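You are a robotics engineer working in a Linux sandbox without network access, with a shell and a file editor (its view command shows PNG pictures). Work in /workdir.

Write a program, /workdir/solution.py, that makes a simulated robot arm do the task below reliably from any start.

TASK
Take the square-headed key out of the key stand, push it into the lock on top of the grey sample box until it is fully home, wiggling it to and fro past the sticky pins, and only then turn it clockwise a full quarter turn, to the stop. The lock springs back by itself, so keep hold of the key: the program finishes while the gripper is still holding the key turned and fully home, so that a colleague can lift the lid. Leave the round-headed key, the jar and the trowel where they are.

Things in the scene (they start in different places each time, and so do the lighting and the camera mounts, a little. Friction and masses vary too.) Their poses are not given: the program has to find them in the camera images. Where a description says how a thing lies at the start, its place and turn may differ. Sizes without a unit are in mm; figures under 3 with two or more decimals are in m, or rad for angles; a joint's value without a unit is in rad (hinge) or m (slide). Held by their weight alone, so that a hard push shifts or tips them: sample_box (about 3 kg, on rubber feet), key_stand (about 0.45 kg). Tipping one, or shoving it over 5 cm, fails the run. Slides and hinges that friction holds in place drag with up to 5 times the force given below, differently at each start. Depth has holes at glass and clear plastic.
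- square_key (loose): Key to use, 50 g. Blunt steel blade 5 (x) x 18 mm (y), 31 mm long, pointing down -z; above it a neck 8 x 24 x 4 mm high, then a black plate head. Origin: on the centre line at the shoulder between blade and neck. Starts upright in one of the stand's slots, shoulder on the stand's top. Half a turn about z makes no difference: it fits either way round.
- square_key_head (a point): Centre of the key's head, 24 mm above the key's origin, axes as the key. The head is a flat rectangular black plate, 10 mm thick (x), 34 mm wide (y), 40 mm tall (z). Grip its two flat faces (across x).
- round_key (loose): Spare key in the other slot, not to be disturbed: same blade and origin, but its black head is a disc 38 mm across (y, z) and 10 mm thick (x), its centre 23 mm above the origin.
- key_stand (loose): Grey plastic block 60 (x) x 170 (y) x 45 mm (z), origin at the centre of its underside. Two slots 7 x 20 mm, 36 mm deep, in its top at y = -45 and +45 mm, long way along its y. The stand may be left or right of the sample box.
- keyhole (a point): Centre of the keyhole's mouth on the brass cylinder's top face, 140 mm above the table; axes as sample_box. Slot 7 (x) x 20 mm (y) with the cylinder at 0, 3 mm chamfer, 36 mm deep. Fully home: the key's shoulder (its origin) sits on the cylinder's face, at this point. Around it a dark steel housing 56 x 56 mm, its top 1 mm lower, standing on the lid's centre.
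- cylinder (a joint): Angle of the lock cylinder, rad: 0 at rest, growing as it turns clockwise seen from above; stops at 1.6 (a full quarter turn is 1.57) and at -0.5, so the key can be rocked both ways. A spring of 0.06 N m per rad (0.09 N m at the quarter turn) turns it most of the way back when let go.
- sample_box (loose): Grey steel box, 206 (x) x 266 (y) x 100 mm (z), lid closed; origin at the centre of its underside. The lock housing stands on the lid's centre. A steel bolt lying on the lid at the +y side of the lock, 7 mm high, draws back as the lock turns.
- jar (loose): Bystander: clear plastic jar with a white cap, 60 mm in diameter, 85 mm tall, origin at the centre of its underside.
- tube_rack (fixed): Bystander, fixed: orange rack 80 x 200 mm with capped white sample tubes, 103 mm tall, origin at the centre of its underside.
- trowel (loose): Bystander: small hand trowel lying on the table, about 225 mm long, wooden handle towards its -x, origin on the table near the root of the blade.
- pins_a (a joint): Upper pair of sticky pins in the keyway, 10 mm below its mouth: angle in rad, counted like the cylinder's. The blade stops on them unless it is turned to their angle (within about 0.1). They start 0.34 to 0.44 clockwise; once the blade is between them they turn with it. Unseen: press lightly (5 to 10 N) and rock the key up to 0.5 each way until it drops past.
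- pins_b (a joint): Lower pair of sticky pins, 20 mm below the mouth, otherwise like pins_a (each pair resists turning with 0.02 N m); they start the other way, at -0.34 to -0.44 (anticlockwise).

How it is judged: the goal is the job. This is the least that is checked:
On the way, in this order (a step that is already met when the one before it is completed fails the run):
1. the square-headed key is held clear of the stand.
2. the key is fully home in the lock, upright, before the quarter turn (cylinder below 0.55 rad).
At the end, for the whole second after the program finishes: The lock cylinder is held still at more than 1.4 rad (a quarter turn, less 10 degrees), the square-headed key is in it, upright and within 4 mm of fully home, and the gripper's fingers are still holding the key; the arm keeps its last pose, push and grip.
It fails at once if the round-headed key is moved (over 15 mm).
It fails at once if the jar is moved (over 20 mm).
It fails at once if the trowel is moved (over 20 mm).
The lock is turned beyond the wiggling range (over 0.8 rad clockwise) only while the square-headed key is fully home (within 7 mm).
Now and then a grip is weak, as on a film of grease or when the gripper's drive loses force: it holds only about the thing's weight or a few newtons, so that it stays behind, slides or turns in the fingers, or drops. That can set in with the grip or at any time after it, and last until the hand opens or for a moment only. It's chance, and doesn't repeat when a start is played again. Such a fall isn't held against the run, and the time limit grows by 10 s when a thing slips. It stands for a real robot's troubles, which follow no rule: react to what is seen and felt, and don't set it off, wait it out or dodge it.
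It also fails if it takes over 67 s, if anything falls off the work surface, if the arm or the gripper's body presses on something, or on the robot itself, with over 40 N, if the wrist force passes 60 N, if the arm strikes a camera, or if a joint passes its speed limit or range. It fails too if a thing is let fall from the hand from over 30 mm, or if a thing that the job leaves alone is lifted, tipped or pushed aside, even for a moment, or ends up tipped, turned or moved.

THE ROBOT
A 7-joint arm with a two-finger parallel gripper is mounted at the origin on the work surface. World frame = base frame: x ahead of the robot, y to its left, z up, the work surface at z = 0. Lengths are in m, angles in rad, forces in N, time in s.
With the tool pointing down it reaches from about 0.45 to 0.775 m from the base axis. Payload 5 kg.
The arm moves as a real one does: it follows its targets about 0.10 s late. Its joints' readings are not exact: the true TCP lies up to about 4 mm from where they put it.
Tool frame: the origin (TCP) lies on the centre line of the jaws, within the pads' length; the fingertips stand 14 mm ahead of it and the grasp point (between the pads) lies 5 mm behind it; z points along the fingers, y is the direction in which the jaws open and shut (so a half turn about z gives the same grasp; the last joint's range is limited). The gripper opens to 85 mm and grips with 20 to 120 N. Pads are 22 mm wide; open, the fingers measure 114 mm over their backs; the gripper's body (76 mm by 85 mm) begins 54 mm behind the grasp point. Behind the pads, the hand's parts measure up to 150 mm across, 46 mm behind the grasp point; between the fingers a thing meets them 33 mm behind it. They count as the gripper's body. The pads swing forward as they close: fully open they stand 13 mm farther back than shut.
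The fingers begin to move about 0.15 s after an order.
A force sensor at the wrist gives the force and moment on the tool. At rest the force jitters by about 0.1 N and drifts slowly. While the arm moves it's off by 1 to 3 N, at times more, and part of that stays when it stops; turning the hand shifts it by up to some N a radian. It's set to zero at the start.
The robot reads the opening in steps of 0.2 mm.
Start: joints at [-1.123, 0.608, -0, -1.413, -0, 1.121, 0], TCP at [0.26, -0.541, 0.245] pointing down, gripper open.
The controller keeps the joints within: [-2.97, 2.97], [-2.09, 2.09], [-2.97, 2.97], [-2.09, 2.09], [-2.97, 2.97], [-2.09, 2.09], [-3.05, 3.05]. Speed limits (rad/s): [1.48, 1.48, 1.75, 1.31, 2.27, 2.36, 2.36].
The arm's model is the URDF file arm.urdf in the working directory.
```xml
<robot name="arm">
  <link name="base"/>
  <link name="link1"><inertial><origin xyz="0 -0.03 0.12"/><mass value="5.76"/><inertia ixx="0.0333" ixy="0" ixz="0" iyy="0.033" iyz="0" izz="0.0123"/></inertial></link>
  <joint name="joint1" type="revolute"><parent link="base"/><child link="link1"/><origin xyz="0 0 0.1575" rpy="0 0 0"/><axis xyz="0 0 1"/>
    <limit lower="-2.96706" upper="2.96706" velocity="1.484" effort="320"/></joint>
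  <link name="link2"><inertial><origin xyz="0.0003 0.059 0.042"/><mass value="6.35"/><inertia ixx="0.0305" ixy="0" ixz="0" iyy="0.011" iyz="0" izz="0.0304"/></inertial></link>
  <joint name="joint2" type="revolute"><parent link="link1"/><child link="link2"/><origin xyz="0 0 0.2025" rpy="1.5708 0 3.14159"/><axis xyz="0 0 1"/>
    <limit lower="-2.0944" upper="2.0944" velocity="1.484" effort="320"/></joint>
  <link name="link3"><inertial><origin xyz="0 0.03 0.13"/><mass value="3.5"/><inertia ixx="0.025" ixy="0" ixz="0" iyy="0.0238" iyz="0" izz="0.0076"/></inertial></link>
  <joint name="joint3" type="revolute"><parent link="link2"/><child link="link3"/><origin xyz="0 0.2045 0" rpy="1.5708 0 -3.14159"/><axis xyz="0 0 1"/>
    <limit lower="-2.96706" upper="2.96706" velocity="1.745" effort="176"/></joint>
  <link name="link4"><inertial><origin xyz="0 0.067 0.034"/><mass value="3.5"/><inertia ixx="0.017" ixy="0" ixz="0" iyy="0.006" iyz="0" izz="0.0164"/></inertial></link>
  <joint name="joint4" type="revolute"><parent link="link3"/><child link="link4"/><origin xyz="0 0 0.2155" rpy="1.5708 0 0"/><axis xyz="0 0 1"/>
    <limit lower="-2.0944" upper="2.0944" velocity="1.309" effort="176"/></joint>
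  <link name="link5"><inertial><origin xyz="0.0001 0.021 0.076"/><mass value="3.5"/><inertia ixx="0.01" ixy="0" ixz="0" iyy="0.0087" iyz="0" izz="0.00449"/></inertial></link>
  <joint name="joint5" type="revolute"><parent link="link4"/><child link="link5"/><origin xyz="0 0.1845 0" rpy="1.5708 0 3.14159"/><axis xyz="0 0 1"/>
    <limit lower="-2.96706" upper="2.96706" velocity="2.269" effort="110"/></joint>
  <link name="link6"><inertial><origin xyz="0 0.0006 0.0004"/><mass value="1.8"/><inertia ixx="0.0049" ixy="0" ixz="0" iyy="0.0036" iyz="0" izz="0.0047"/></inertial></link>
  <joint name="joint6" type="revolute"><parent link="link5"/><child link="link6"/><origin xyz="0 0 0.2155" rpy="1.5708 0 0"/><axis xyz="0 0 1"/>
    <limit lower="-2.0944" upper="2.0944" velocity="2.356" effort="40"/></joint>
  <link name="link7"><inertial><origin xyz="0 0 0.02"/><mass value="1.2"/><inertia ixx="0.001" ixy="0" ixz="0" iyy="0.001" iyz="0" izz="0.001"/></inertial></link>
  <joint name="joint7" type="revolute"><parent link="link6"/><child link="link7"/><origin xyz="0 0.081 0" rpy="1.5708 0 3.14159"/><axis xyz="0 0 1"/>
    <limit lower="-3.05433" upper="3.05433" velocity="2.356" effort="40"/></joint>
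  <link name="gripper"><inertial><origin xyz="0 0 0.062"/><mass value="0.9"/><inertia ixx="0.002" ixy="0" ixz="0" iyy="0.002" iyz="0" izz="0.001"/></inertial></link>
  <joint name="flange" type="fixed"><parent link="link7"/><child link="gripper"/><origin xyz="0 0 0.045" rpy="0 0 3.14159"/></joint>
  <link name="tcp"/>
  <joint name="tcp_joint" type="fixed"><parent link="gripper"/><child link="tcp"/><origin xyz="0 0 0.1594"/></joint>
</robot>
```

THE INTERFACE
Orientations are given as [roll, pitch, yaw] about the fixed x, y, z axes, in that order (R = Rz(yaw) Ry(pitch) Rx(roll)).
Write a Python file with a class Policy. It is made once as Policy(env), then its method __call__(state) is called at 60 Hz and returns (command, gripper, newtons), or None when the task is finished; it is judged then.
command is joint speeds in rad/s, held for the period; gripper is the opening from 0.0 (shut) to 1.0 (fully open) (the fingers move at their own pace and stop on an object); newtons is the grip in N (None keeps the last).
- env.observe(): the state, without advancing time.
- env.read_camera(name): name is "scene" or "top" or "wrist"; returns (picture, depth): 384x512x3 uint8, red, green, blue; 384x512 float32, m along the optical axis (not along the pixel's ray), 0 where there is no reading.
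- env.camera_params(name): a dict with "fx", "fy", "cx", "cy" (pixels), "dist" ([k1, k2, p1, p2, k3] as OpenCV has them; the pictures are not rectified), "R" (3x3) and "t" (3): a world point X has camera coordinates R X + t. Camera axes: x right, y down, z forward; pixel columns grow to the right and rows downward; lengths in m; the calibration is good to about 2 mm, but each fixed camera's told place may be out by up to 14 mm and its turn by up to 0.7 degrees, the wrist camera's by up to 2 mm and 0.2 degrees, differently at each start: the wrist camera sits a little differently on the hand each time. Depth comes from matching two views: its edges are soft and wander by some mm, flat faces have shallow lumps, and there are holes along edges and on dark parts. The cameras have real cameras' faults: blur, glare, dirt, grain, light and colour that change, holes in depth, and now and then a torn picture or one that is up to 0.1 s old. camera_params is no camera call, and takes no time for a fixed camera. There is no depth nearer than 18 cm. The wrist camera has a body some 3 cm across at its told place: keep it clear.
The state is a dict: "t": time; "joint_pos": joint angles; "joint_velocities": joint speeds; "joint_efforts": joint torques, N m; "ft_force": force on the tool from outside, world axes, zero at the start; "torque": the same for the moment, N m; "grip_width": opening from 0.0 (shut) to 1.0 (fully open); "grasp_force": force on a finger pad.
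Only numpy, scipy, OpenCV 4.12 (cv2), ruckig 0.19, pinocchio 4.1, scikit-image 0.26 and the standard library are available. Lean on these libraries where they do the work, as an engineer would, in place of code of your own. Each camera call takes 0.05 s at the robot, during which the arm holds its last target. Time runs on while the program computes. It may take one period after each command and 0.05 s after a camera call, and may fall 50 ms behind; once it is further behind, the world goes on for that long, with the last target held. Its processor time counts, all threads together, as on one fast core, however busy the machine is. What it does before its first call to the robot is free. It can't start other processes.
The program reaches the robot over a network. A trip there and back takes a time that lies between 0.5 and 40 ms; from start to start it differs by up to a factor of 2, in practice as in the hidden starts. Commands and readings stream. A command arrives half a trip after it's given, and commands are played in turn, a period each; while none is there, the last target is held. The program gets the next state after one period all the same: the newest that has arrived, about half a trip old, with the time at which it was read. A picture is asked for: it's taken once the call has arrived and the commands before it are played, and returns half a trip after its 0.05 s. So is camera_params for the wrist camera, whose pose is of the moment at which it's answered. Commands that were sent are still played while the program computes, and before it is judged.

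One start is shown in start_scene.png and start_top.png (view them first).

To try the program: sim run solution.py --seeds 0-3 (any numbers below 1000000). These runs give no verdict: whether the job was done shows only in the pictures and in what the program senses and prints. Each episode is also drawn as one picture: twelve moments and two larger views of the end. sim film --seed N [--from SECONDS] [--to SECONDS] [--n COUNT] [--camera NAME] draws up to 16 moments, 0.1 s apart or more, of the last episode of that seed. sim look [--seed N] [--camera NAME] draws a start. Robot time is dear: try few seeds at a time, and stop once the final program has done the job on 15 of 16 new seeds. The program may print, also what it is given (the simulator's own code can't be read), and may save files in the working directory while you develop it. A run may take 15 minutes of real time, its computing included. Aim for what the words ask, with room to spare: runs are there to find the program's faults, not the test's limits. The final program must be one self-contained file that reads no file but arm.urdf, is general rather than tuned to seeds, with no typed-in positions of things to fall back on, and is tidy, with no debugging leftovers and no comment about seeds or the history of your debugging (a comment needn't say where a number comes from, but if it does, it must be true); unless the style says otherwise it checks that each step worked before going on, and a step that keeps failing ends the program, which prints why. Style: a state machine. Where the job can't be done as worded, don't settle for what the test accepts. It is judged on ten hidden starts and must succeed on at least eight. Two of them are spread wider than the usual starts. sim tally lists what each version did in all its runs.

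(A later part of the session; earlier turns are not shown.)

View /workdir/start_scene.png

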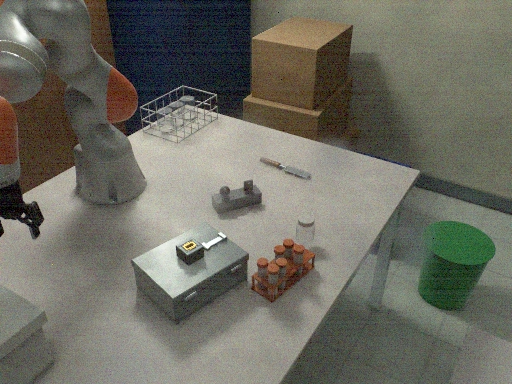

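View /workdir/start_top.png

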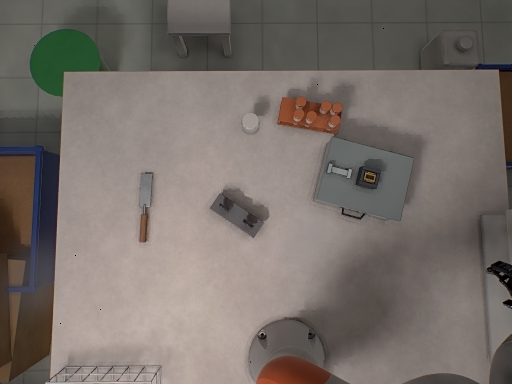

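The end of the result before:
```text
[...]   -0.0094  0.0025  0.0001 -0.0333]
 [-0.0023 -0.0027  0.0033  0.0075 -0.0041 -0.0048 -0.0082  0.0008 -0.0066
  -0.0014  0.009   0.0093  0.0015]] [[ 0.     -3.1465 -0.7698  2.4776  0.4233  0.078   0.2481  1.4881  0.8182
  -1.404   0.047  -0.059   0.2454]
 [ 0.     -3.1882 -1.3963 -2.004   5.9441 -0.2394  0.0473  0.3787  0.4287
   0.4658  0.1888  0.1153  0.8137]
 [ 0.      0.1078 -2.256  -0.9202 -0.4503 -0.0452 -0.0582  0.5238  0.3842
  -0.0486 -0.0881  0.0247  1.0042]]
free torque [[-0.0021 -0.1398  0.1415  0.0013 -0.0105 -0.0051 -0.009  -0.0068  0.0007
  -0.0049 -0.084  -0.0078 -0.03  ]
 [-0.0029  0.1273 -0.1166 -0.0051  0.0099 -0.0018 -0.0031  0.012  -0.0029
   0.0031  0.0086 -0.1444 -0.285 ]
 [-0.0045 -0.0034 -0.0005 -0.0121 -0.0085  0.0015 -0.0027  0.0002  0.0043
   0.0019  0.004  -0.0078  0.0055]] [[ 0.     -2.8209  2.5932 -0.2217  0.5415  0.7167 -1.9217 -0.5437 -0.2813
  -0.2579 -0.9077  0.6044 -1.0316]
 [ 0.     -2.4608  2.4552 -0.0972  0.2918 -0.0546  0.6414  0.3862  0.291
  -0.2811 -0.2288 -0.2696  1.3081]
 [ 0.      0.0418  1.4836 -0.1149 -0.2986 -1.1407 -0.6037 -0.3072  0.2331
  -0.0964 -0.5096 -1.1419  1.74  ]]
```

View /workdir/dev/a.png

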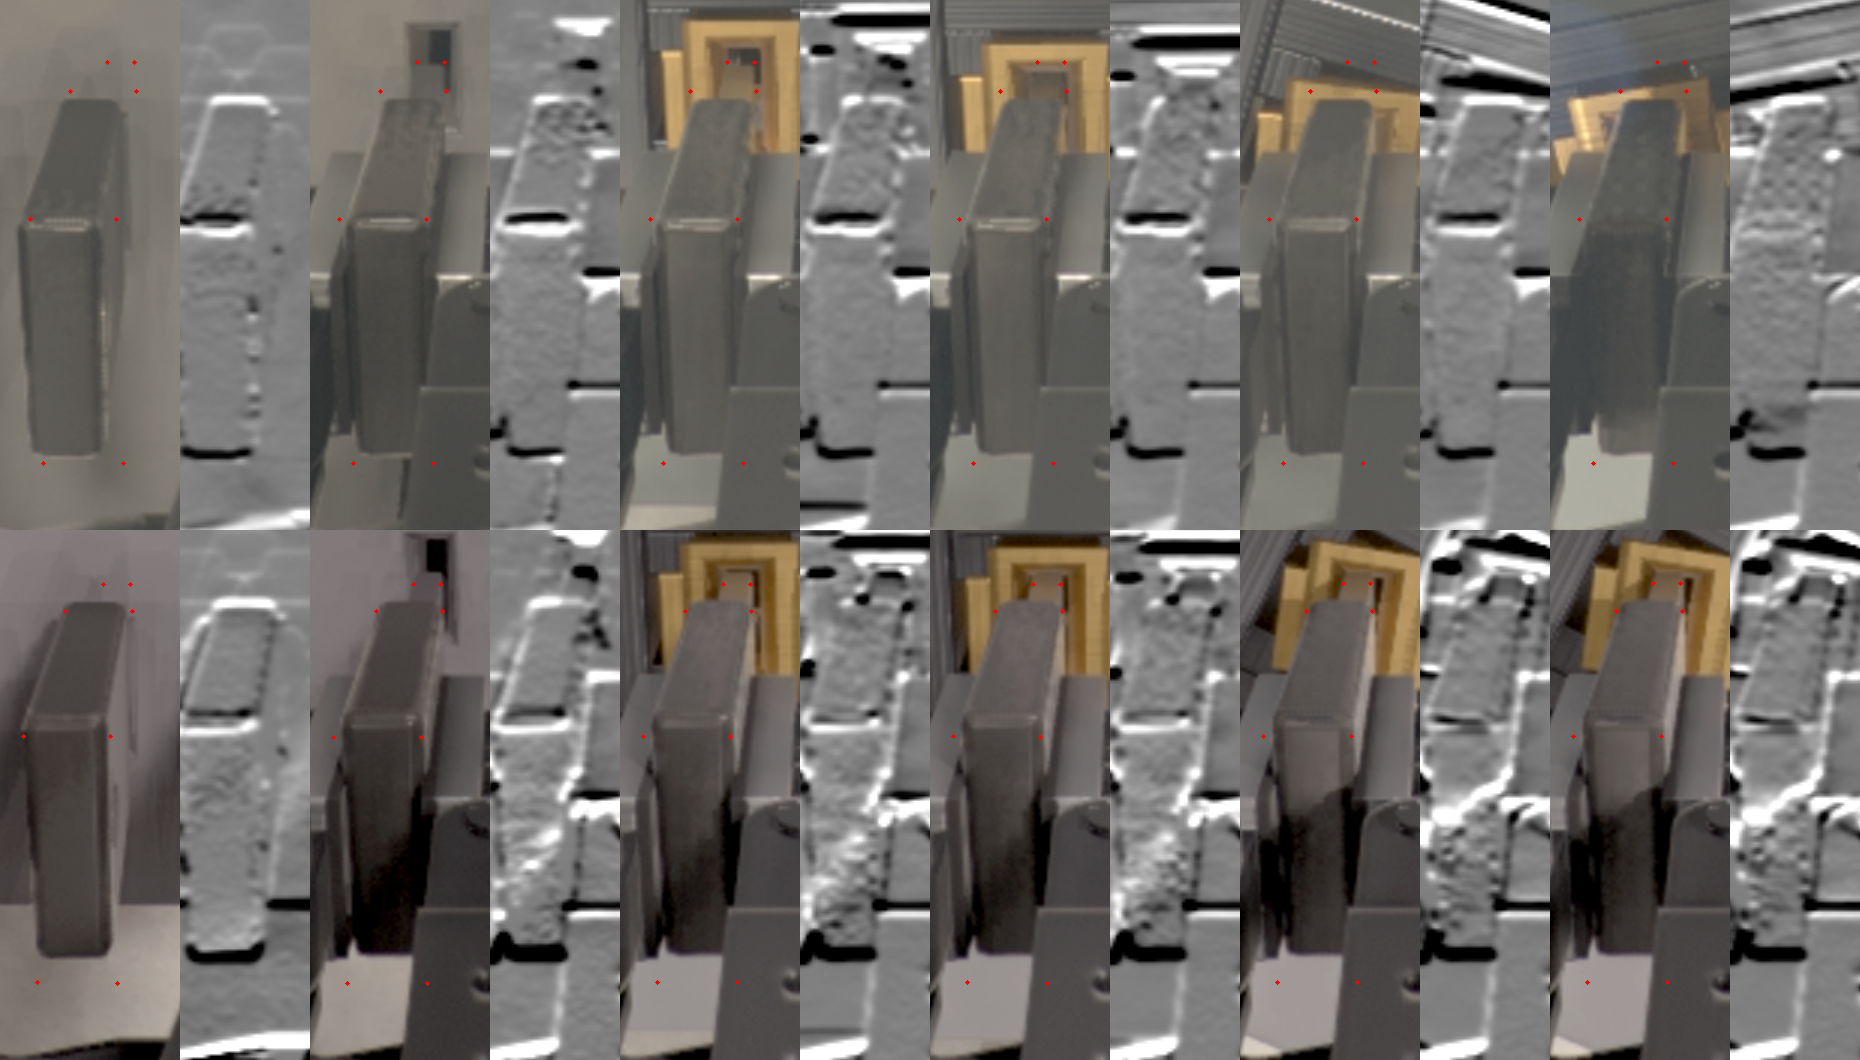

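```bash
cd /workdir; cat > solution.py <<'E'
"""Take the square-headed key from its stand, wiggle it home in the lock and hold it turned.

Policy is a state machine. Each state is a generator that yields one joint target per
control period, checks its own result and returns the state that comes next.
"""
from collections import Counter, namedtuple

import cv2
import numpy as np
import pinocchio as pin
from ruckig import InputParameter, Ruckig, Trajectory

cv2.setNumThreads(1)

DT = 1 / 60
UP = np.array([0.0, 0.0, 1.0])
JOINT_RANGE = np.array([2.97, 2.09, 2.97, 2.09, 2.97, 2.09, 3.05])
JOINT_SPEED = np.array([1.48, 1.48, 1.75, 1.31, 2.27, 2.36, 2.36])
JAW_SPAN = 0.085
SENSOR_TO_TCP = 0.1594

# Sizes of the things (m).
BOX_SIZE, LID_HEIGHT, KEYHOLE_HEIGHT = (0.206, 0.266), 0.100, 0.140
STAND_SIZE, STAND_HEIGHT, SLOT_OFFSET = (0.060, 0.170), 0.045, 0.045
BLADE, HEAD_TOP = 0.031, 0.044
STOPS = np.array([0.010, 0.020, BLADE])  # blade depth on the upper pins, the lower pins, home
BRASS_FACE = 1e-3 * np.array([
    (10.7, -16.2, 0), (10.7, -10, 0), (15.5, -10, 0), (15.5, 10, 0), (10.7, 10, 0), (10.7, 16.2, 0),
    (-10.7, 16.2, 0), (-10.7, 10, 0), (-15.5, 10, 0), (-15.5, -10, 0), (-10.7, -10, 0), (-10.7, -16.2, 0)])
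SQUARE_HEAD = np.array([(x, y, z) for x in (-0.005, 0.005) for y in (-0.017, 0.017) for z in (0.004, HEAD_TOP)])
ROUND_HEAD = np.array([(x, 0.019 * np.cos(a), 0.023 + 0.019 * np.sin(a))
                       for x in (-0.005, 0.005) for a in np.arange(24) * np.pi / 12])

# How the job is done.
GRASP_HEIGHT = 0.023  # TCP above the key's shoulder
GRIP = 80.0           # N
PUSH = 7.0            # N along the key
ROCK = 0.5            # rad each way
FEED = 0.0045         # m/s into the keyway
DEPTH_SLACK = 0.003   # how well the blade's depth is known
MAX_VISITS = 4        # of one state, before the program gives up

# The key in the hand: its shoulder in the tool frame, and its tilt about the jaws' axis.
Hold = namedtuple("Hold", "x z tilt")


class GiveUp(Exception):
    """The job cannot go on; the message says why."""


# ---------------------------------------------------------------- geometry

def rot_y(angle):
    return pin.exp3(np.array([0.0, angle, 0.0]))


def rot_z(angle):
    return pin.exp3(angle * UP)


def hand_across(yaw):
    """Tool pointing down, its jaws closing along the x axis of a thing turned by `yaw`."""
    return rot_z(yaw + np.pi / 2) @ np.diag([1.0, -1.0, -1.0])


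def wrap(angle):
    return (angle + np.pi) % (2 * np.pi) - np.pi


def span(half, step):
    n = round(half / step)
    return step * np.arange(-n, n + 1)


def lattice(*axes):
    return np.stack(np.meshgrid(*axes, indexing="ij"), -1).reshape(-1, len(axes))


def progress(speed, acceleration):
    """Smooth run of a path parameter from 0 to 1, one value per period."""
    goal, trajectory = InputParameter(1), Trajectory(1)
    goal.current_position, goal.target_position = [0.0], [1.0]
    goal.max_velocity, goal.max_acceleration, goal.max_jerk = [speed], [acceleration], [6 * acceleration]
    Ruckig(1).calculate(goal, trajectory)
    for t in np.arange(DT, trajectory.duration + DT, DT):
        yield trajectory.at_time(min(t, trajectory.duration))[0][0]


class Arm:
    """Kinematics, with the elbow kept upright (joint 3 at zero)."""

    def __init__(self):
        self.model = pin.buildModelFromUrdf("arm.urdf")
        self.data = self.model.createData()
        self.tcp = self.model.getFrameId("tcp")

    def fk(self, q):
        pin.framesForwardKinematics(self.model, self.data, np.asarray(q, float))
        pose = self.data.oMf[self.tcp]
        return pose.translation.copy(), pose.rotation.copy()

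    def ik(self, p, R, q, steps=3):
        for _ in range(steps):
            p_now, R_now = self.fk(q)
            error = np.r_[p - p_now, pin.log3(R @ R_now.T), -q[2]]
            J = pin.computeFrameJacobian(self.model, self.data, q, self.tcp, pin.LOCAL_WORLD_ALIGNED)
            J = np.vstack([J, np.eye(7)[2]])
            step = np.linalg.solve(J.T @ J + 1e-6 * np.eye(7), J.T @ error)
            q = q + step / max(1.0, np.abs(step).max() / 0.3)
        return q

    def solve(self, p, R):
        """Joint angles for a pose, or None if it is out of reach."""
        azimuth = np.arctan2(p[1], p[0])
        roll = wrap(azimuth - np.arctan2(R[1, 0], R[0, 0]))
        q = self.ik(p, R, np.array([azimuth, 0.7, 0.0, -1.4, 0.0, 1.05, roll]), 25)
        reached = np.linalg.norm(self.fk(q)[0] - p) < 1e-4
        return q if reached and (np.abs(q) < JOINT_RANGE - 0.03).all() and q[3] < -0.1 else None


def either_way_round(position, yaw, best_roll):
    """`yaw` or its half turn, whichever puts the last joint nearer to `best_roll`."""
    azimuth = np.arctan2(position[1], position[0])
    return min((yaw, yaw + np.pi), key=lambda a: abs(wrap(azimuth - a - np.pi / 2) - best_roll))


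# ---------------------------------------------------------------- vision

class View:
    """A picture with depth, from a camera whose centre and axes are given in some frame."""

    def __init__(self, image, depth, lens, centre, axes):
        self.image, self.depth, self.centre, self.axes = image, depth, centre, axes
        self.K = np.array([[lens["fx"], 0, lens["cx"]], [0, lens["fy"], lens["cy"]], [0, 0, 1]])
        self.dist = np.array(lens["dist"], float)

    def project(self, points):
        local = (points - self.centre) @ self.axes
        xy = local[..., :2] / local[..., 2:]
        r2 = (xy ** 2).sum(-1, keepdims=True)
        k1, k2, _, _, k3 = self.dist
        return xy * (1 + r2 * (k1 + r2 * (k2 + r2 * k3))) * self.K.diagonal()[:2] + self.K[:2, 2]

    def cloud(self):
        """The points of all pixels that have depth."""
        v, u = np.nonzero(self.depth > 0)
        if len(u) == 0:
            return np.empty((0, 3))
        xy = cv2.undistortPoints(np.c_[u, v].astype(float)[:, None], self.K, self.dist)[:, 0]
        return self.centre + (np.c_[xy, np.ones(len(xy))] * self.depth[v, u, None]) @ self.axes.T

    def heights(self):
        """World z of every pixel, NaN where there is no depth."""
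        z = np.full(self.depth.shape, np.nan, np.float32)
        z[self.depth > 0] = self.cloud()[:, 2]
        return z

    def darkness(self):
        return -np.log(cv2.GaussianBlur(self.image.astype(np.float32).mean(2), (0, 0), 0.8) + 8)


def sample(channel, pixels):
    return cv2.remap(channel, pixels.astype(np.float32), None, cv2.INTER_LINEAR, borderMode=cv2.BORDER_REPLICATE)


def survey_table(view):
    """Rough (position, yaw, score) of the box and of the stand, from their footprints in a height map."""
    cell, corner, shape = 0.005, np.array([0.15, -0.6]), (161, 241)
    points, colours = view.cloud(), view.image[view.depth > 0].astype(float)
    index = np.round((points[:, :2] - corner) / cell).astype(int)
    keep = ((index >= 0) & (index < shape)).all(1) & (np.hypot(*points[:, :2].T) > 0.25) & (points[:, 2] > -0.06)
    points, colours, index = points[keep], colours[keep], np.ravel_multi_index(index[keep].T, shape)

    basis = np.c_[points[:, :2], np.ones(len(points))]
    height = points[:, 2] - np.median(points[:, 2])
    for band in (0.025, 0.012, 0.007):
        table = np.abs(height) < band
        height = points[:, 2] - basis @ np.linalg.lstsq(basis[table], points[table, 2], rcond=None)[0]
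    count = np.maximum(np.bincount(index, minlength=np.prod(shape)), 1)

    def footprint(size, belongs, foreign):
        belongs, foreign = ((np.bincount(index, mask, len(count)) / count).reshape(shape).astype(np.float32)
                            for mask in (belongs, foreign))
        offsets = span(np.hypot(*size) / 2 + 5 * cell, cell)
        grid = lattice(offsets, offsets).reshape(len(offsets), len(offsets), 2)
        found = []
        for yaw in np.radians(np.arange(-90, 90, 4)):
            outside = (np.abs(grid @ rot_z(yaw)[:2, :2]) - np.array(size) / 2).max(-1) / cell
            core = np.clip(0.5 - outside, 0, 1).astype(np.float32)
            rim = np.clip(4 - outside, 0, 1).astype(np.float32) - core
            score = (cv2.filter2D(belongs, -1, core - rim, borderType=cv2.BORDER_CONSTANT)
                     - cv2.filter2D(foreign, -1, core, borderType=cv2.BORDER_CONSTANT)) / core.sum()
            best = np.unravel_index(score.argmax(), shape)
            found.append((np.r_[corner + cell * np.array(best), 0.0], yaw, score[best]))
        return max(found, key=lambda fit: fit[2])

    orange = colours[:, 0] > 1.5 * colours[:, 2] + 15
    box = footprint(BOX_SIZE, (height > 0.08) & (height < 0.16), height < 0.06)
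    stand = footprint(STAND_SIZE, (height > 0.025) & (height < 0.08) & ~orange,
                      (height < 0.015) | (height > 0.095) | orange)
    return box, stand


def outline_contrast(view, channel, polygon, shifts, gap, cap):
    """For each shift of a 3-D polygon, the mean (capped) rise of `channel` inwards across its outline."""
    pixels = view.project(polygon)
    sides = np.roll(pixels, -1, 0) - pixels
    lengths = np.linalg.norm(sides, axis=1)
    along = np.interp(np.linspace(0.005, 0.995, 100) * lengths.sum(), np.r_[0, lengths.cumsum()],
                      np.arange(len(pixels) + 1))
    i = along.astype(int)
    points = polygon[i] + (along - i)[:, None] * (np.roll(polygon, -1, 0) - polygon)[i]
    winding = np.sign(cv2.contourArea(pixels.astype(np.float32), True))
    inward = gap * winding * np.c_[-sides[i, 1], sides[i, 0]] / lengths[i, None]
    at = view.project(points + shifts[:, None])
    return np.tanh((sample(channel, at + inward) - sample(channel, at - inward)) / cap).mean(1)


def fit_outline(view, channel, polygon, centre, yaw, cap, stages):
    """Best (centre, yaw, score) of a level polygon, searched in stages of (reach, step, yaw step, gap)."""
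    for reach, step, yaw_step, gap in stages:
        shifts = lattice(span(reach, step), span(reach, step), [0.0])
        yaws = yaw + span(4 * yaw_step, yaw_step)
        score = np.array([outline_contrast(view, channel, centre + polygon @ rot_z(a).T, shifts, gap, cap)
                          for a in yaws])
        i, j = np.unravel_index(score.argmax(), score.shape)
        centre, yaw = centre + shifts[j], yaws[i]
    return centre, yaw, score.max()


def points_near(points, centre, radius, band):
    return points[(np.linalg.norm(points[:, :2] - centre[:2], axis=1) < radius)
                  & (np.abs(points[:, 2] - centre[2]) < band)]


def find_keyhole(view, box, yaw):
    """(keyhole, yaw) from the outline of the brass face, or None."""
    points = view.cloud()
    housing = points_near(points, box + KEYHOLE_HEIGHT * UP, 0.08, 0.012)
    lid = points_near(points, box + LID_HEIGHT * UP, 0.095, 0.012)
    if min(len(housing), len(lid)) < 300:
        return None
    centre = np.percentile(housing, [3, 97], axis=0).mean(0)
    centre[2] = (np.median(housing[:, 2]) + 0.001 + np.median(lid[:, 2]) + KEYHOLE_HEIGHT - LID_HEIGHT) / 2

    u, v = view.project(centre).astype(int)
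    around = np.s_[max(v - 60, 0):v + 60, max(u - 60, 0):u + 60]
    colour = cv2.GaussianBlur(view.image.astype(np.float32), (0, 0), 0.8)
    colour /= np.median(colour[around], (0, 1)) + 1
    yellow = colour[..., :2].mean(2) - colour[..., 2]
    yellow /= np.percentile(yellow[around], 97)
    centre, yaw, score = fit_outline(view, yellow, BRASS_FACE, centre, yaw, 0.8,
                                     [(0.012, 0.001, 0.05, 2.5), (0.0012, 0.0002, 0.012, 1.3)])
    return (centre, yaw) if score > 0.3 else None


def find_stand(view, stand, yaw):
    """(centre of the stand's top, yaw) from the outline of that face in depth, or None."""
    top = points_near(view.cloud(), np.r_[stand[:2], STAND_HEIGHT], 0.035, 0.01)
    if len(top) < 200:
        return None
    centre = np.r_[stand[:2], np.median(top[:, 2])]
    above = view.heights() - centre[2]
    on_top = cv2.GaussianBlur((np.abs(above) < 0.003).astype(np.float32) - (above < -0.003), (0, 0), 2)
    corners = np.array([(-1, -1, 0), (1, -1, 0), (1, 1, 0), (-1, 1, 0)]) * [*STAND_SIZE, 0] / 2
    centre, yaw, score = fit_outline(view, on_top, corners, centre, yaw, 2.0,
                                     [(0.033, 0.003, 0.04, 7), (0.004, 0.0005, 0.01, 3)])
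    return (centre, yaw) if score > 0.25 else None


def squareness(view, slot, yaw):
    """How much more the head in a slot looks square than round (-1 to 1), or None for an empty slot."""
    darkness, above = view.darkness(), view.heights() - slot[2]
    shifts = lattice(span(0.002, 0.0005), span(0.002, 0.0005), [0.0])
    contrast, masks = [], []
    for head in (SQUARE_HEAD, ROUND_HEAD):
        vertices = slot + head @ rot_z(yaw).T
        hull = vertices[cv2.convexHull(view.project(vertices).astype(np.float32), returnPoints=False)[:, 0]]
        contrast.append(outline_contrast(view, darkness, hull, shifts, 1.5, 0.3).max())
        masks.append(cv2.fillConvexPoly(np.zeros(above.shape, np.uint8),
                                        np.round(view.project(hull)).astype(np.int32), 1) > 0)
    middle = above[masks[0] & masks[1]]
    if (middle < 0.004).mean() > 0.6:
        return None
    corners = above[masks[0] & ~masks[1]]
    filled = (corners > 0.02).mean() - (corners < 0.003).mean()
    return (contrast[0] - contrast[1] + filled) / 2


def hold_scores(view, holds):
    """How well each (x, z, tilt) explains the head's edges in a view given in the tool frame."""
    darkness = view.darkness()
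    darkening = cv2.Sobel(darkness, -1, 0, 1) / 8
    glint = np.maximum(cv2.Sobel(darkness, -1, 0, 2) / 4, 0)
    x, z, tilt = holds.T
    score = 0.0
    # The near lower edge, the far upper edge and the near upper edge, all of them rounded.
    for ahead, rise, channel, weight in ((0.0163, 0.0047, darkening, 1.0), (-0.0163, 0.0433, -darkening, 1.0),
                                         (0.0165, 0.0435, glint, 0.5)):
        points = np.empty((len(holds), 6, 3))
        points[..., 0] = (x + ahead * np.cos(tilt) - rise * np.sin(tilt))[:, None]
        points[..., 1] = np.linspace(-0.0035, 0.0025, 6)
        points[..., 2] = (z - ahead * np.sin(tilt) - rise * np.cos(tilt))[:, None]
        response = sample(channel, view.project(points))
        score = score + weight * (response / (np.abs(response) + 0.04)).mean(1)
    return score


def fit_new_hold(view):
    """The hold after a grasp, when the key's height in the hand is known."""
    holds = lattice(span(0.008, 0.0002), [GRASP_HEIGHT], np.r_[0, span(0.24, 0.015)[np.abs(span(0.24, 0.015)) > 0.04]])
    score = hold_scores(view, holds) - 0.4 * (holds[:, 2] != 0) - 30 * np.abs(holds[:, 0])
    return Hold(*holds[score.argmax()])


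def fit_slipped_hold(view, hold):
    """The new hold if the key has moved in the fingers, else None."""
    moves = lattice(span(0.008, 0.0004), span(0.022, 0.0005), [0.0])
    score = hold_scores(view, hold + moves) - 30 * np.abs(moves[:, 0]) - 5 * np.abs(moves[:, 1])
    unmoved = (np.abs(moves[:, 0]) < 0.001) & (np.abs(moves[:, 1]) < 0.0022)
    if score.max() < score[unmoved].max() + 0.25:
        return None
    return Hold(*(hold + moves[score.argmax()]))


# ---------------------------------------------------------------- the state machine

class Policy:
    def __init__(self, env):
        self.env, self.arm = env, Arm()
        self.state = self.q = None               # newest reading, joint target
        self.opening = 1.0
        self.lens = self.mount = None            # wrist camera: intrinsics, (centre, axes) in the tool frame
        self.box = self.box_yaw = self.stand = self.stand_yaw = None
        self.keyhole = self.lock_yaw = None
        self.key = self.key_yaw = None           # where the key's shoulder is, or is wanted
        self.hold = None
        self.hold_sure = False                   # no slip since the last grasp
        self.tare = np.zeros(6)
        self.machine = self.run()

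    def __call__(self, state):
        self.state = state
        if self.q is None:
            self.q = np.array(state["joint_pos"], float)
        target = next(self.machine, None)
        if target is None:
            return None
        speed = (np.clip(target, 0.01 - JOINT_RANGE, JOINT_RANGE - 0.01) - self.q) / DT
        speed /= max(1.0, (np.abs(speed) / (0.8 * JOINT_SPEED)).max())
        self.q = self.q + speed * DT
        return speed, self.opening, GRIP

    def run(self):
        visits, step = Counter(), self.survey
        try:
            while step is not None:
                name = step.__name__
                visits[name] += 1
                if visits[name] > MAX_VISITS * (len(STOPS) if step in (self.push, self.wiggle) else 1):
                    raise GiveUp(f"step '{name}' keeps failing")
                self.report(name)
                step = yield from step()
            self.report("done: the key is held home and turned to the stop")
        except GiveUp as reason:
            self.report(f"giving up: {reason}")

    def report(self, text):
        print(f"{self.state['t']:5.1f} s  {text}")

    # ---- states

    def survey(self):
        """Find the box and the stand in the overhead camera."""
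        yield from self.wait(0.05)
        camera = self.env.camera_params("wrist")
        p, R = self.arm.fk(self.state["joint_pos"])
        self.lens, self.mount = camera, (R.T @ (-camera["R"].T @ camera["t"] - p), R.T @ camera["R"].T)
        camera = self.env.camera_params("top")
        box, stand = survey_table(View(*self.picture("top"), camera, -camera["R"].T @ camera["t"], camera["R"].T))
        if box[2] < 0.4 or stand[2] < 0.35:
            self.report("box or stand not seen")
            return self.survey
        self.box, self.box_yaw = box[0], either_way_round(box[0], box[1], -0.65)
        self.stand, self.stand_yaw = stand[:2]
        return self.locate_lock

    def locate_lock(self):
        """See the keyhole at two turns of the wrist, which also shows where the camera really sits."""
        aligned = self.reach(self.box + (KEYHOLE_HEIGHT + 0.085) * UP, hand_across(self.box_yaw))
        turned = aligned - np.copysign(2.4, aligned[6]) * np.eye(7)[6]
        sightings = []
        for q in (turned, aligned):
            yield from self.move_joints(q)
            view = yield from self.look()
            found = find_keyhole(view, self.box, self.box_yaw)
            if found is None:
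                self.report("keyhole not seen")
                return self.survey
            sightings.append((*found, self.arm.fk(q)[1]))
        (first, yaw_first, R_first), (second, yaw_second, R_second) = sightings
        offset = np.r_[np.linalg.solve((R_first - R_second)[:2, :2], (second - first)[:2]), 0.0]
        if np.linalg.norm(offset) > 0.005 or abs(yaw_first - yaw_second) > 0.08:
            self.report("the two sightings of the keyhole disagree")
            return self.locate_lock
        self.mount = (self.mount[0] + offset, self.mount[1])
        self.keyhole, self.lock_yaw = second + R_second @ offset, (yaw_first + yaw_second) / 2
        return self.choose_key

    def choose_key(self):
        """Look at the heads' flat faces, from one side and if need be from the other."""
        yaw = either_way_round(self.stand, self.stand_yaw, np.clip(self.q[6], -1.2, 1.2))
        across, along, _ = rot_z(yaw).T
        poses = [self.arm.solve(np.r_[self.stand[:2], 0.2] + side * 0.085 * across - 0.045 * along,
                                pin.exp3(side * lean * along) @ hand_across(yaw))
                 for lean in (0.4, 0.2) for side in (1, -1)]
        poses = [q for q in poses if q is not None][:2]
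        for q in sorted(poses, key=lambda q: abs(q[3] + 1.3)):
            yield from self.move_joints(q)
            view = yield from self.look()
            found = find_stand(view, self.stand, yaw)
            if found is None:
                continue
            self.stand, self.stand_yaw = found
            slots = [self.stand + side * SLOT_OFFSET * rot_z(self.stand_yaw)[:, 1] for side in (1, -1)]
            votes = [squareness(view, slot, self.stand_yaw) for slot in slots]
            if None in votes:
                raise GiveUp("a slot of the stand is empty")
            if abs(votes[0] - votes[1]) > 0.12:
                self.key, self.key_yaw = slots[np.argmax(votes)], self.stand_yaw
                self.opening = 0.032 / JAW_SPAN
                yield from self.move_joints(self.reach(self.key + 0.125 * UP, hand_across(self.key_yaw)))
                return self.grasp
        self.report("cannot tell the keys apart")
        return self.choose_key

    def grasp(self):
        """Close on the head of the key in the stand."""
        if (yield from self.close_on_key()):
            return self.lift
        yield from self.open_hand(0.032)
        yield from self.move_line(self.key + 0.15 * UP, hand_across(self.key_yaw))
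        return self.choose_key

    def lift(self):
        """Draw the key nearly out, and see that it came along while the slot can still take it back."""
        rise, R = BLADE - 0.006, hand_across(self.key_yaw)
        yield from self.move_line(self.key + (GRASP_HEIGHT + rise) * UP, R, 0.06)
        if (yield from self.grip_holds()):
            return self.carry
        rise = np.clip(self.hold.z - GRASP_HEIGHT + 0.006, 0.006, rise) if self.has_key() else rise
        yield from self.move_line(self.key + (GRASP_HEIGHT + rise) * UP, R, 0.02, 4.0)
        yield from self.open_hand(0.045)
        return self.grasp

    def carry(self):
        """Bring the key over the keyhole."""
        above = self.keyhole + (BLADE + 0.03) * UP
        p, R = self.arm.fk(self.q)
        yield from self.move_line(np.r_[p[:2], above[2] + GRASP_HEIGHT], R)
        self.key, self.key_yaw = above, self.lock_yaw
        yield from self.move_joints(self.reach(*self.hand_pose()))
        yield from self.grip_holds()
        return self.enter if self.has_key() else self.key_lost

    def enter(self):
        """Feed the blade into the keyway; where it lands on the mouth's rim, try again close by."""
        aim, best = self.keyhole, -np.inf
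        self.key = aim + (BLADE + (0.003 if self.hold_sure else 0.007)) * UP
        yield from self.move_line(*self.hand_pose(), 0.08)
        yield from self.wait(0.25)
        self.tare = self.wrench()
        tries = [(0, 0), (0, 1), (0, -1), (1, 0), (-1, 0), (1, 1), (-1, -1), (1, -1), (-1, 1), (0, 2), (0, -2)]
        for across, along in tries:
            spot = aim + 0.002 * rot_z(self.lock_yaw) @ [across, along, 0]
            self.key[2] = max(self.key[2], self.keyhole[2] + BLADE + 0.0015)
            yield from self.move_line(*self.hand_pose(), 0.03)
            self.key[:2] = spot[:2]
            yield from self.move_line(*self.hand_pose(), 0.03)
            yield from self.feed(STOPS[0] + DEPTH_SLACK)
            yield from self.grip_holds()
            if not self.has_key():
                return self.key_lost
            if self.depth() > STOPS[0] - 0.004:
                return self.push if self.hold_sure else self.regrip
            self.report("the blade landed on the rim")
            if self.depth() > best + 0.0007:
                aim, best = spot, self.depth()
        raise GiveUp("the blade does not go into the keyhole")

    def push(self):
        """Feed the key on to the next stop, and tell from its depth which stop that is."""
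        next_stop = STOPS[min(np.searchsorted(STOPS, self.depth() - 0.0015), len(STOPS) - 1)]
        blocked = yield from self.feed(next_stop + DEPTH_SLACK)
        if not (yield from self.grip_holds()) or self.depth() > BLADE + DEPTH_SLACK:
            return self.regrip
        if not blocked:
            return self.push
        return self.turn if self.depth() > BLADE - DEPTH_SLACK else self.wiggle

    def wiggle(self):
        """Press lightly and rock the key to and fro until it drops past the pins."""
        start = self.depth()
        first = ROCK if start < STOPS[:2].mean() else -ROCK
        for goal in (first, -first, first):
            while abs(goal - self.angle()) > 0.005:
                if self.depth() > start + 0.002:
                    return self.push
                if not self.grip_feels_firm():
                    return self.regrip
                pressing = self.load()[2] > 3.0
                yield self.comply(PUSH, pressing * np.clip((goal - self.angle()) / DT, -0.4, 0.4))
        self.report("the pins did not give way")
        return self.push if (yield from self.grip_holds()) else self.regrip

    def turn(self):
        """Turn clockwise, keeping the key home, until the torque shows the stop."""
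        home, drag, rate = self.depth(), 0.0, 0.0
        while self.angle() < 1.95:
            if not self.grip_feels_firm() or self.depth() > home + 0.0025:
                self.report("the grip gave way")
                return self.regrip
            if self.angle() < 1.5:
                drag += 0.1 * (self.load()[3] - drag)
            elif self.load()[3] > drag + 0.15:
                return self.hold_turned
            rate = min(rate + 3 * DT, np.interp(self.angle(), [1.4, 1.62], [0.7, 0.15]))
            yield self.comply(PUSH, rate)
        self.report("the stop was not felt")
        return self.regrip

    def hold_turned(self):
        """Settle against the stop, then make sure of the grip, the depth and the turn."""
        for _ in range(round(0.4 / DT)):
            yield self.comply(PUSH, 0.0)
        held = yield from self.grip_holds()
        if held and abs(self.depth() - BLADE) < DEPTH_SLACK and self.load()[3] > 0.15:
            return None
        return self.regrip

    def regrip(self):
        """Leave the key standing in the unturned lock, see how deep it is, and grasp it afresh."""
        while abs(self.angle()) > 0.005:
            yield self.comply(0.0, np.clip(-self.angle() / DT, -0.9, 0.9), feed=0.0)
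        yield from self.wait(0.15)
        yield from self.open_hand(0.05)
        R = hand_across(self.lock_yaw)
        yield from self.move_line(self.keyhole + 0.135 * UP, R)
        view = yield from self.look()
        head = points_near(view.cloud(), self.keyhole + 0.058 * UP, 0.03, 0.022)
        if len(head) < 30:
            return self.key_lost
        depth = self.keyhole[2] + BLADE + HEAD_TOP - np.percentile(head[:, 2], 70)
        depth = STOPS[np.abs(STOPS - depth).argmin()] if np.abs(STOPS - depth).min() < 0.0035 else depth
        self.key, self.key_yaw = self.keyhole + (BLADE - depth) * UP, self.lock_yaw
        if not (yield from self.close_on_key(zero=True)):
            return self.regrip
        p, R = self.arm.fk(self.q)
        self.key = p + R @ [self.hold.x, 0.0, self.hold.z]
        self.key[:2] -= (rot_z(self.lock_yaw)[:, 1] * -self.hold.tilt * depth)[:2]
        yield from self.move_line(*self.hand_pose(), 0.02)
        return self.push

    def key_lost(self):
        yield from self.wait(0.1)
        raise GiveUp("the key has fallen")

    # ---- sensing

    def picture(self, camera):
        """Pixel-wise median of three frames, which removes tears and some of the grain."""
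        frames = [self.env.read_camera(camera) for _ in range(3)]
        return [np.maximum(np.minimum(a, b), np.minimum(np.maximum(a, b), c)) for a, b, c in zip(*frames)]

    def look(self):
        """Wrist view in the world frame, once the arm has come to rest."""
        yield from self.wait(0.3)
        p, R = self.arm.fk(self.state["joint_pos"])
        return View(*self.picture("wrist"), self.lens, p + R @ self.mount[0], R @ self.mount[1])

    def look_at_hand(self):
        return View(*self.picture("wrist"), self.lens, *self.mount)

    def wrench(self):
        return np.r_[self.state["ft_force"], self.state["torque"]]

    def load(self):
        """Force on the blade (sideways from the moment, which is the cleaner signal) and torque about z."""
        _, _, fz, mx, my, mz = self.wrench() - self.tare
        lever = SENSOR_TO_TCP + self.hold.z + BLADE / 2
        return np.array([-my / lever, mx / lever, fz, mz])

    def depth(self):
        """Of the blade's tip below the keyhole's mouth."""
        return self.keyhole[2] + BLADE - self.key[2]

    def angle(self):
        """Of the key, clockwise from the lock's rest."""
        return self.lock_yaw - self.key_yaw

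    def has_key(self):
        return self.state["grip_width"] * JAW_SPAN > 0.0065

    def grip_feels_firm(self):
        return self.has_key() and self.state["grip_width"] * JAW_SPAN < 0.012 and self.state["grasp_force"] > GRIP / 2

    def grip_holds(self):
        """Whether the key is still firmly where it was grasped; follows it if it has slid."""
        yield from self.wait(0.15)
        slipped = fit_slipped_hold(self.look_at_hand(), self.hold) if self.has_key() else None
        if slipped is not None:
            self.report(f"the key has slid {1000 * (slipped.z - self.hold.z):+.0f} mm in the fingers")
            self.key = self.key + self.arm.fk(self.q)[1] @ [slipped.x - self.hold.x, 0.0, slipped.z - self.hold.z]
            self.hold, self.hold_sure = slipped, False
        if not self.grip_feels_firm():
            self.report("the grip is weak" if self.has_key() else "the fingers are empty")
            self.hold_sure = False
        return self.hold_sure

    # ---- motion

    def reach(self, p, R):
        q = self.arm.solve(p, R)
        if q is None:
            raise GiveUp(f"the point {np.round(p, 3)} is out of reach")
        return q

    def hand_pose(self):
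        """The tool pose that puts the held key, upright, at its wanted place and yaw."""
        R = hand_across(self.key_yaw) @ rot_y(-self.hold.tilt)
        return self.key - R @ [self.hold.x, 0.0, self.hold.z], R

    def wait(self, seconds):
        for _ in range(round(seconds / DT)):
            yield self.q

    def move_joints(self, goal):
        start = self.q
        rate = (JOINT_SPEED / (np.abs(goal - start) + 1e-4)).min()
        for s in progress(0.7 * rate, 1.6 * rate):
            yield start + s * (goal - start)

    def move_line(self, p, R, speed=0.2, max_force=20.0):
        """Straight move of the tool; stops and returns False if it runs into something."""
        p0, R0 = self.arm.fk(self.q)
        spin, force = pin.log3(R @ R0.T), self.wrench()[2]
        length = max(np.linalg.norm(p - p0), 0.1 * np.linalg.norm(spin))
        if length < 1e-4:
            return True
        for s in progress(speed / length, 0.7 / length):
            if self.wrench()[2] - force > max_force:
                return False
            yield self.arm.ik(p0 + s * (p - p0), pin.exp3(s * spin) @ R0, self.q)
        return True

    def open_hand(self, width):
        self.opening = width / JAW_SPAN
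        yield from self.wait(0.5)

    def close_on_key(self, zero=False):
        """Lower the open hand round the head and close it; returns whether the grip is firm."""
        R = hand_across(self.key_yaw)
        if not (yield from self.move_line(self.key + GRASP_HEIGHT * UP, R, 0.1, 10.0)):
            self.report("the hand ran into something")
            return False
        yield from self.wait(0.25)
        self.tare = self.wrench()
        self.opening = 0.0
        for _ in range(round(1.2 / DT)):
            if self.grip_feels_firm():
                break
            yield self.q
        yield from self.wait(0.15)
        if not self.grip_feels_firm():
            self.report("no firm grip on the key")
            return False
        self.hold, self.hold_sure = fit_new_hold(self.look_at_hand()), True
        return True

    def comply(self, push, turn_rate, feed=FEED):
        """One period of pressing the key down with `push`, turning it, and yielding sideways."""
        load = self.load()
        sideways = load[:2] * max(0.0, 1 - 0.5 / (np.linalg.norm(load[:2]) + 1e-9))
        rise = 0.0003 * (load[2] - push) if load[2] > 2.5 else -feed
        self.key = self.key + DT * np.r_[np.clip(0.0006 * sideways, -0.006, 0.006), np.clip(rise, -feed, 0.01)]
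        self.key_yaw -= turn_rate * DT
        return self.arm.ik(*self.hand_pose(), self.q)

    def feed(self, limit):
        """Press the key in until it is blocked (True) or the hand has gone as far as depth `limit`."""
        resisted = 0.0
        while self.depth() < limit and self.has_key():
            load = self.load()[2]
            resisted = resisted + DT * (1.0 if load > PUSH - 2 else 0.2) if load > 2.5 else 0.0
            if resisted > 0.3:
                return True
            yield self.comply(PUSH, 0.0)
        return False
E
cat > dev/tail.py <<'E'

import pickle,os,time
np.set_printoptions(precision=4,suppress=True)
_P=Policy;_LOG={'pics':[]}
def _spy(name,fmt=lambda r:r):
    f=globals()[name]
    def g(*a):
        r=f(*a);print('        ',name,fmt(r));_LOG.setdefault(name,[]).append((len(_LOG['pics'])-1,a[0].centre,a[0].axes,a[1:],r));return r
    globals()[name]=g
_spy('survey_table',lambda r:[(x[0][:2],round(float(x[1]),2),round(float(x[2]),2)) for x in r])
_spy('squareness');_spy('fit_outline',lambda r:(r[0],round(float(r[1]),3),round(float(r[2]),2)))
_spy('fit_new_hold',lambda r:np.array(r))
_fs=fit_slipped_hold
def fit_slipped_hold(v,h):
    r=_fs(v,h);_LOG.setdefault('slip',[]).append((len(_LOG['pics'])-1,v.centre,v.axes,tuple(h),r and tuple(r)));return r
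class Policy(_P):
    tr=[]
    def picture(s,c):
        r=_P.picture(s,c);_LOG['pics'].append((s.state['t'],c,r[0],r[1].astype('f4'),s.state['joint_pos']));return r
    def report(s,text):
        if s.keyhole is not None and s.hold is not None and text in('push','wiggle','turn','hold_turned','regrip') or text.startswith('done'):
            text+=f'  depth {1000*s.depth():.1f} ang {s.angle():.2f} load {np.round(s.load(),2)} off {np.round(1000*(s.key-s.keyhole)[:2],1)}'
        _P.report(s,text)
    def inject(s,r): return r
    def __call__(s,st):
        r=_P.__call__(s,st)
        p,R=s.arm.fk(s.q);pa,Ra=s.arm.fk(st['joint_pos'])
        s.tr.append([st['t'],*p,np.arctan2(R[1,0],R[0,0]),*pa,np.arctan2(Ra[1,0],Ra[0,0]),*st['ft_force'],*st['torque'],st['grip_width']*85,st['grasp_force']])
        if r is None:
            _LOG['tr']=np.array(s.tr);_LOG['lock']=(s.keyhole,s.lock_yaw);_LOG['lens']=s.lens;_LOG['mount']=s.mount
            _LOG.pop('fit_outline',None)
            _LOG['fit_new_hold']=[(*x[:4],tuple(x[4])) for x in _LOG.get('fit_new_hold',[])]
            n=f'/workdir/dev/log/{int(time.time())%100000}_{int(abs(s.box[1])*1000)}.pkl';print('        log',n)
            pickle.dump(_LOG,open(n,'wb'));return r
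        return s.inject(r)
E
mkdir -p dev/log
cat > dev/t4.py <<'E'
import sys;sys.path.insert(0,'.')
from solution import *
import pickle,glob,time
np.set_printoptions(precision=4,suppress=True)
arm=Arm()
def V(x): c=x[2];return View(x[0],x[1],c,-c['R'].T@c['t'],c['R'].T)
for f in sorted(glob.glob('dev/p[12]_*.pkl')):
    d=pickle.load(open(f,'rb'));t=time.time();box,stand=survey_table(V(d['top']));t1=time.time()
    v=V(d['obl']);c,yaw=find_stand(v,*stand[:2])
    print(f,t1-t,box[2],stand[2],[squareness(v,c+s*.045*rot_z(yaw)[:,1],yaw) for s in (1,-1)],time.time()-t1)
    if 'p2' in f:
        h=None
        for k in ['b_closed','a_open','c_lifted','d_above','e_stop0','e_stop1','e_stop2','f_end']:
            if k not in d: continue
            v=V(d[k]);p,R=arm.fk(d[k][3]);v.centre=R.T@(v.centre-p)+d['lock'][2];v.axes=R.T@v.axes
            h=h or fit_new_hold(v);t=time.time()
            print('  ',k,np.array(fit_new_hold(v)),fit_slipped_hold(v,h),hold_scores(v,np.array([h])),[np.array(fit_slipped_hold(v,Hold(h.x,h.z+e,0)) or 0) for e in (-.01,-.004,.004,.01)],round(time.time()-t,2))
for r0,r1 in((.45,.76),):
    a,b=[arm.solve(np.array([r,0,.225]),hand_across(0)) for r in (r0,r1)];print([arm.fk(a+s*(b-a))[0] for s in (.25,.5,.75)])
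E
python dev/t4.py
```

```text
dev/p1_0.pkl 0.47231078147888184 0.9431529 0.85978764 [np.float64(-0.3002245519752553), np.float64(0.12948929524177785)] 0.09770083427429199
dev/p1_1.pkl 0.4488825798034668 0.93096095 0.8294081 [np.float64(0.20518285846962944), np.float64(-0.2852469872997468)] 0.11883425712585449
dev/p1_2.pkl 0.44209933280944824 0.9233347 0.816924 [np.float64(0.16328366105610498), np.float64(-0.20217089195035945)] 0.11732316017150879
dev/p2_133.pkl 0.4568030834197998 0.9339272 0.8325513 [np.float64(0.22550215125083925), np.float64(-0.33119800068645655)] 0.1178288459777832
   b_closed [0.0002 0.023  0.    ] None [1.6923] [array([-0.0002,  0.0235,  0.    ]), array([-0.0002,  0.0235,  0.    ]), array([-0.0002,  0.0235,  0.    ]), array([-0.0002,  0.0235,  0.    ])] 0.05
   a_open [0.0002 0.023  0.    ] None [1.752] [array([-0.0002,  0.0235,  0.    ]), array([-0.0002,  0.0235,  0.    ]), array([-0.0002,  0.0235,  0.    ]), array([-0.0002,  0.0235,  0.    ])] 0.05
   c_lifted [0.0002 0.023  0.    ] None [1.5542] [array([-0.0006,  0.0245,  0.    ]), array([-0.0006,  0.0245,  0.    ]), array([-0.0006,  0.0245,  0.    ]), array([-0.0006,  0.0245,  0.    ])] 0.05
   d_above [0.    0.023 0.   ] None [1.7343] [array([-0.0002,  0.0235,  0.    ]), array([-0.0002,  0.0235,  0.    ]), array([-0.0002,  0.0235,  0.    ]), array([-0.0002,  0.0235,  0.    ])] 0.05
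   e_stop0 [0.0002 0.023  0.    ] None [0.9706] [array([0.0018, 0.0345, 0.    ]), array([0.0018, 0.0345, 0.    ]), array([0.0018, 0.0345, 0.    ]), array(0)] 0.05
   e_stop1 [0.0004 0.023  0.    ] None [1.6538] [array([0.0006, 0.0225, 0.    ]), array([0.0006, 0.0225, 0.    ]), array([0.0006, 0.0225, 0.    ]), array([0.0006, 0.0225, 0.    ])] 0.05
   e_stop2 [0.0002 0.023  0.    ] None [1.883] [array([-0.0002,  0.0235,  0.    ]), array([-0.0002,  0.0235,  0.    ]), array([-0.0002,  0.0235,  0.    ]), array([-0.0002,  0.0235,  0.    ])] 0.05
   f_end [0.    0.023 0.   ] None [1.6409] [array([-0.0002,  0.0235,  0.    ]), array([-0.0002,  0.0235,  0.    ]), array(0), array([-0.0002,  0.0235,  0.    ])] 0.05
dev/p2_283.pkl 0.4269373416900635 0.921221 0.83232695 [np.float64(-0.2480800931836352), np.float64(0.1164449964250837)] 0.11094069480895996
   b_closed [0.0028 0.023  0.    ] None [2.0209] [array([0.0028, 0.023 , 0.    ]), array([0.0028, 0.023 , 0.    ]), array(0), array([0.002 , 0.0245, 0.    ])] 0.05
   a_open [0.0028 0.023  0.    ] None [2.0294] [array([0.0028, 0.023 , 0.    ]), array(0), array([0.0028, 0.023 , 0.    ]), array([0.0028, 0.023 , 0.    ])] 0.04
   c_lifted [0.0028 0.023  0.    ] None [1.8894] [array([0.0024, 0.024 , 0.    ]), array([0.0024, 0.024 , 0.    ]), array(0), array([0.0024, 0.024 , 0.    ])] 0.04
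   d_above [0.0022 0.023  0.    ] None [0.9995] [array([0.0016, 0.024 , 0.    ]), array([0.0016, 0.024 , 0.    ]), array(0), array([0.0008, 0.0255, 0.    ])] 0.04
   e_stop0 [0.0028 0.023  0.    ] None [1.0802] [array([0.0108, 0.0145, 0.    ]), array([0.0108, 0.0145, 0.    ]), array(0), array([0.0008, 0.0255, 0.    ])] 0.04
   e_stop1 [0.008 0.023 0.   ] Hold(x=np.float64(0.0108), z=np.float64(0.013999999999999999), tilt=np.float64(0.0)) [0.8867] [array([0.0108, 0.014 , 0.    ]), array([0.0108, 0.014 , 0.    ]), array([0.0108, 0.014 , 0.    ]), array([0.0108, 0.014 , 0.    ])] 0.04
   e_stop2 [0.0022 0.023  0.    ] None [1.0204] [array([0.002 , 0.0235, 0.    ]), array([0.002 , 0.0235, 0.    ]), array(0), array(0)] 0.04
[array([ 0.5485, -0.    ,  0.237 ]), array([ 0.6345, -0.    ,  0.2406]), array([ 0.7057, -0.    ,  0.2363])]
```

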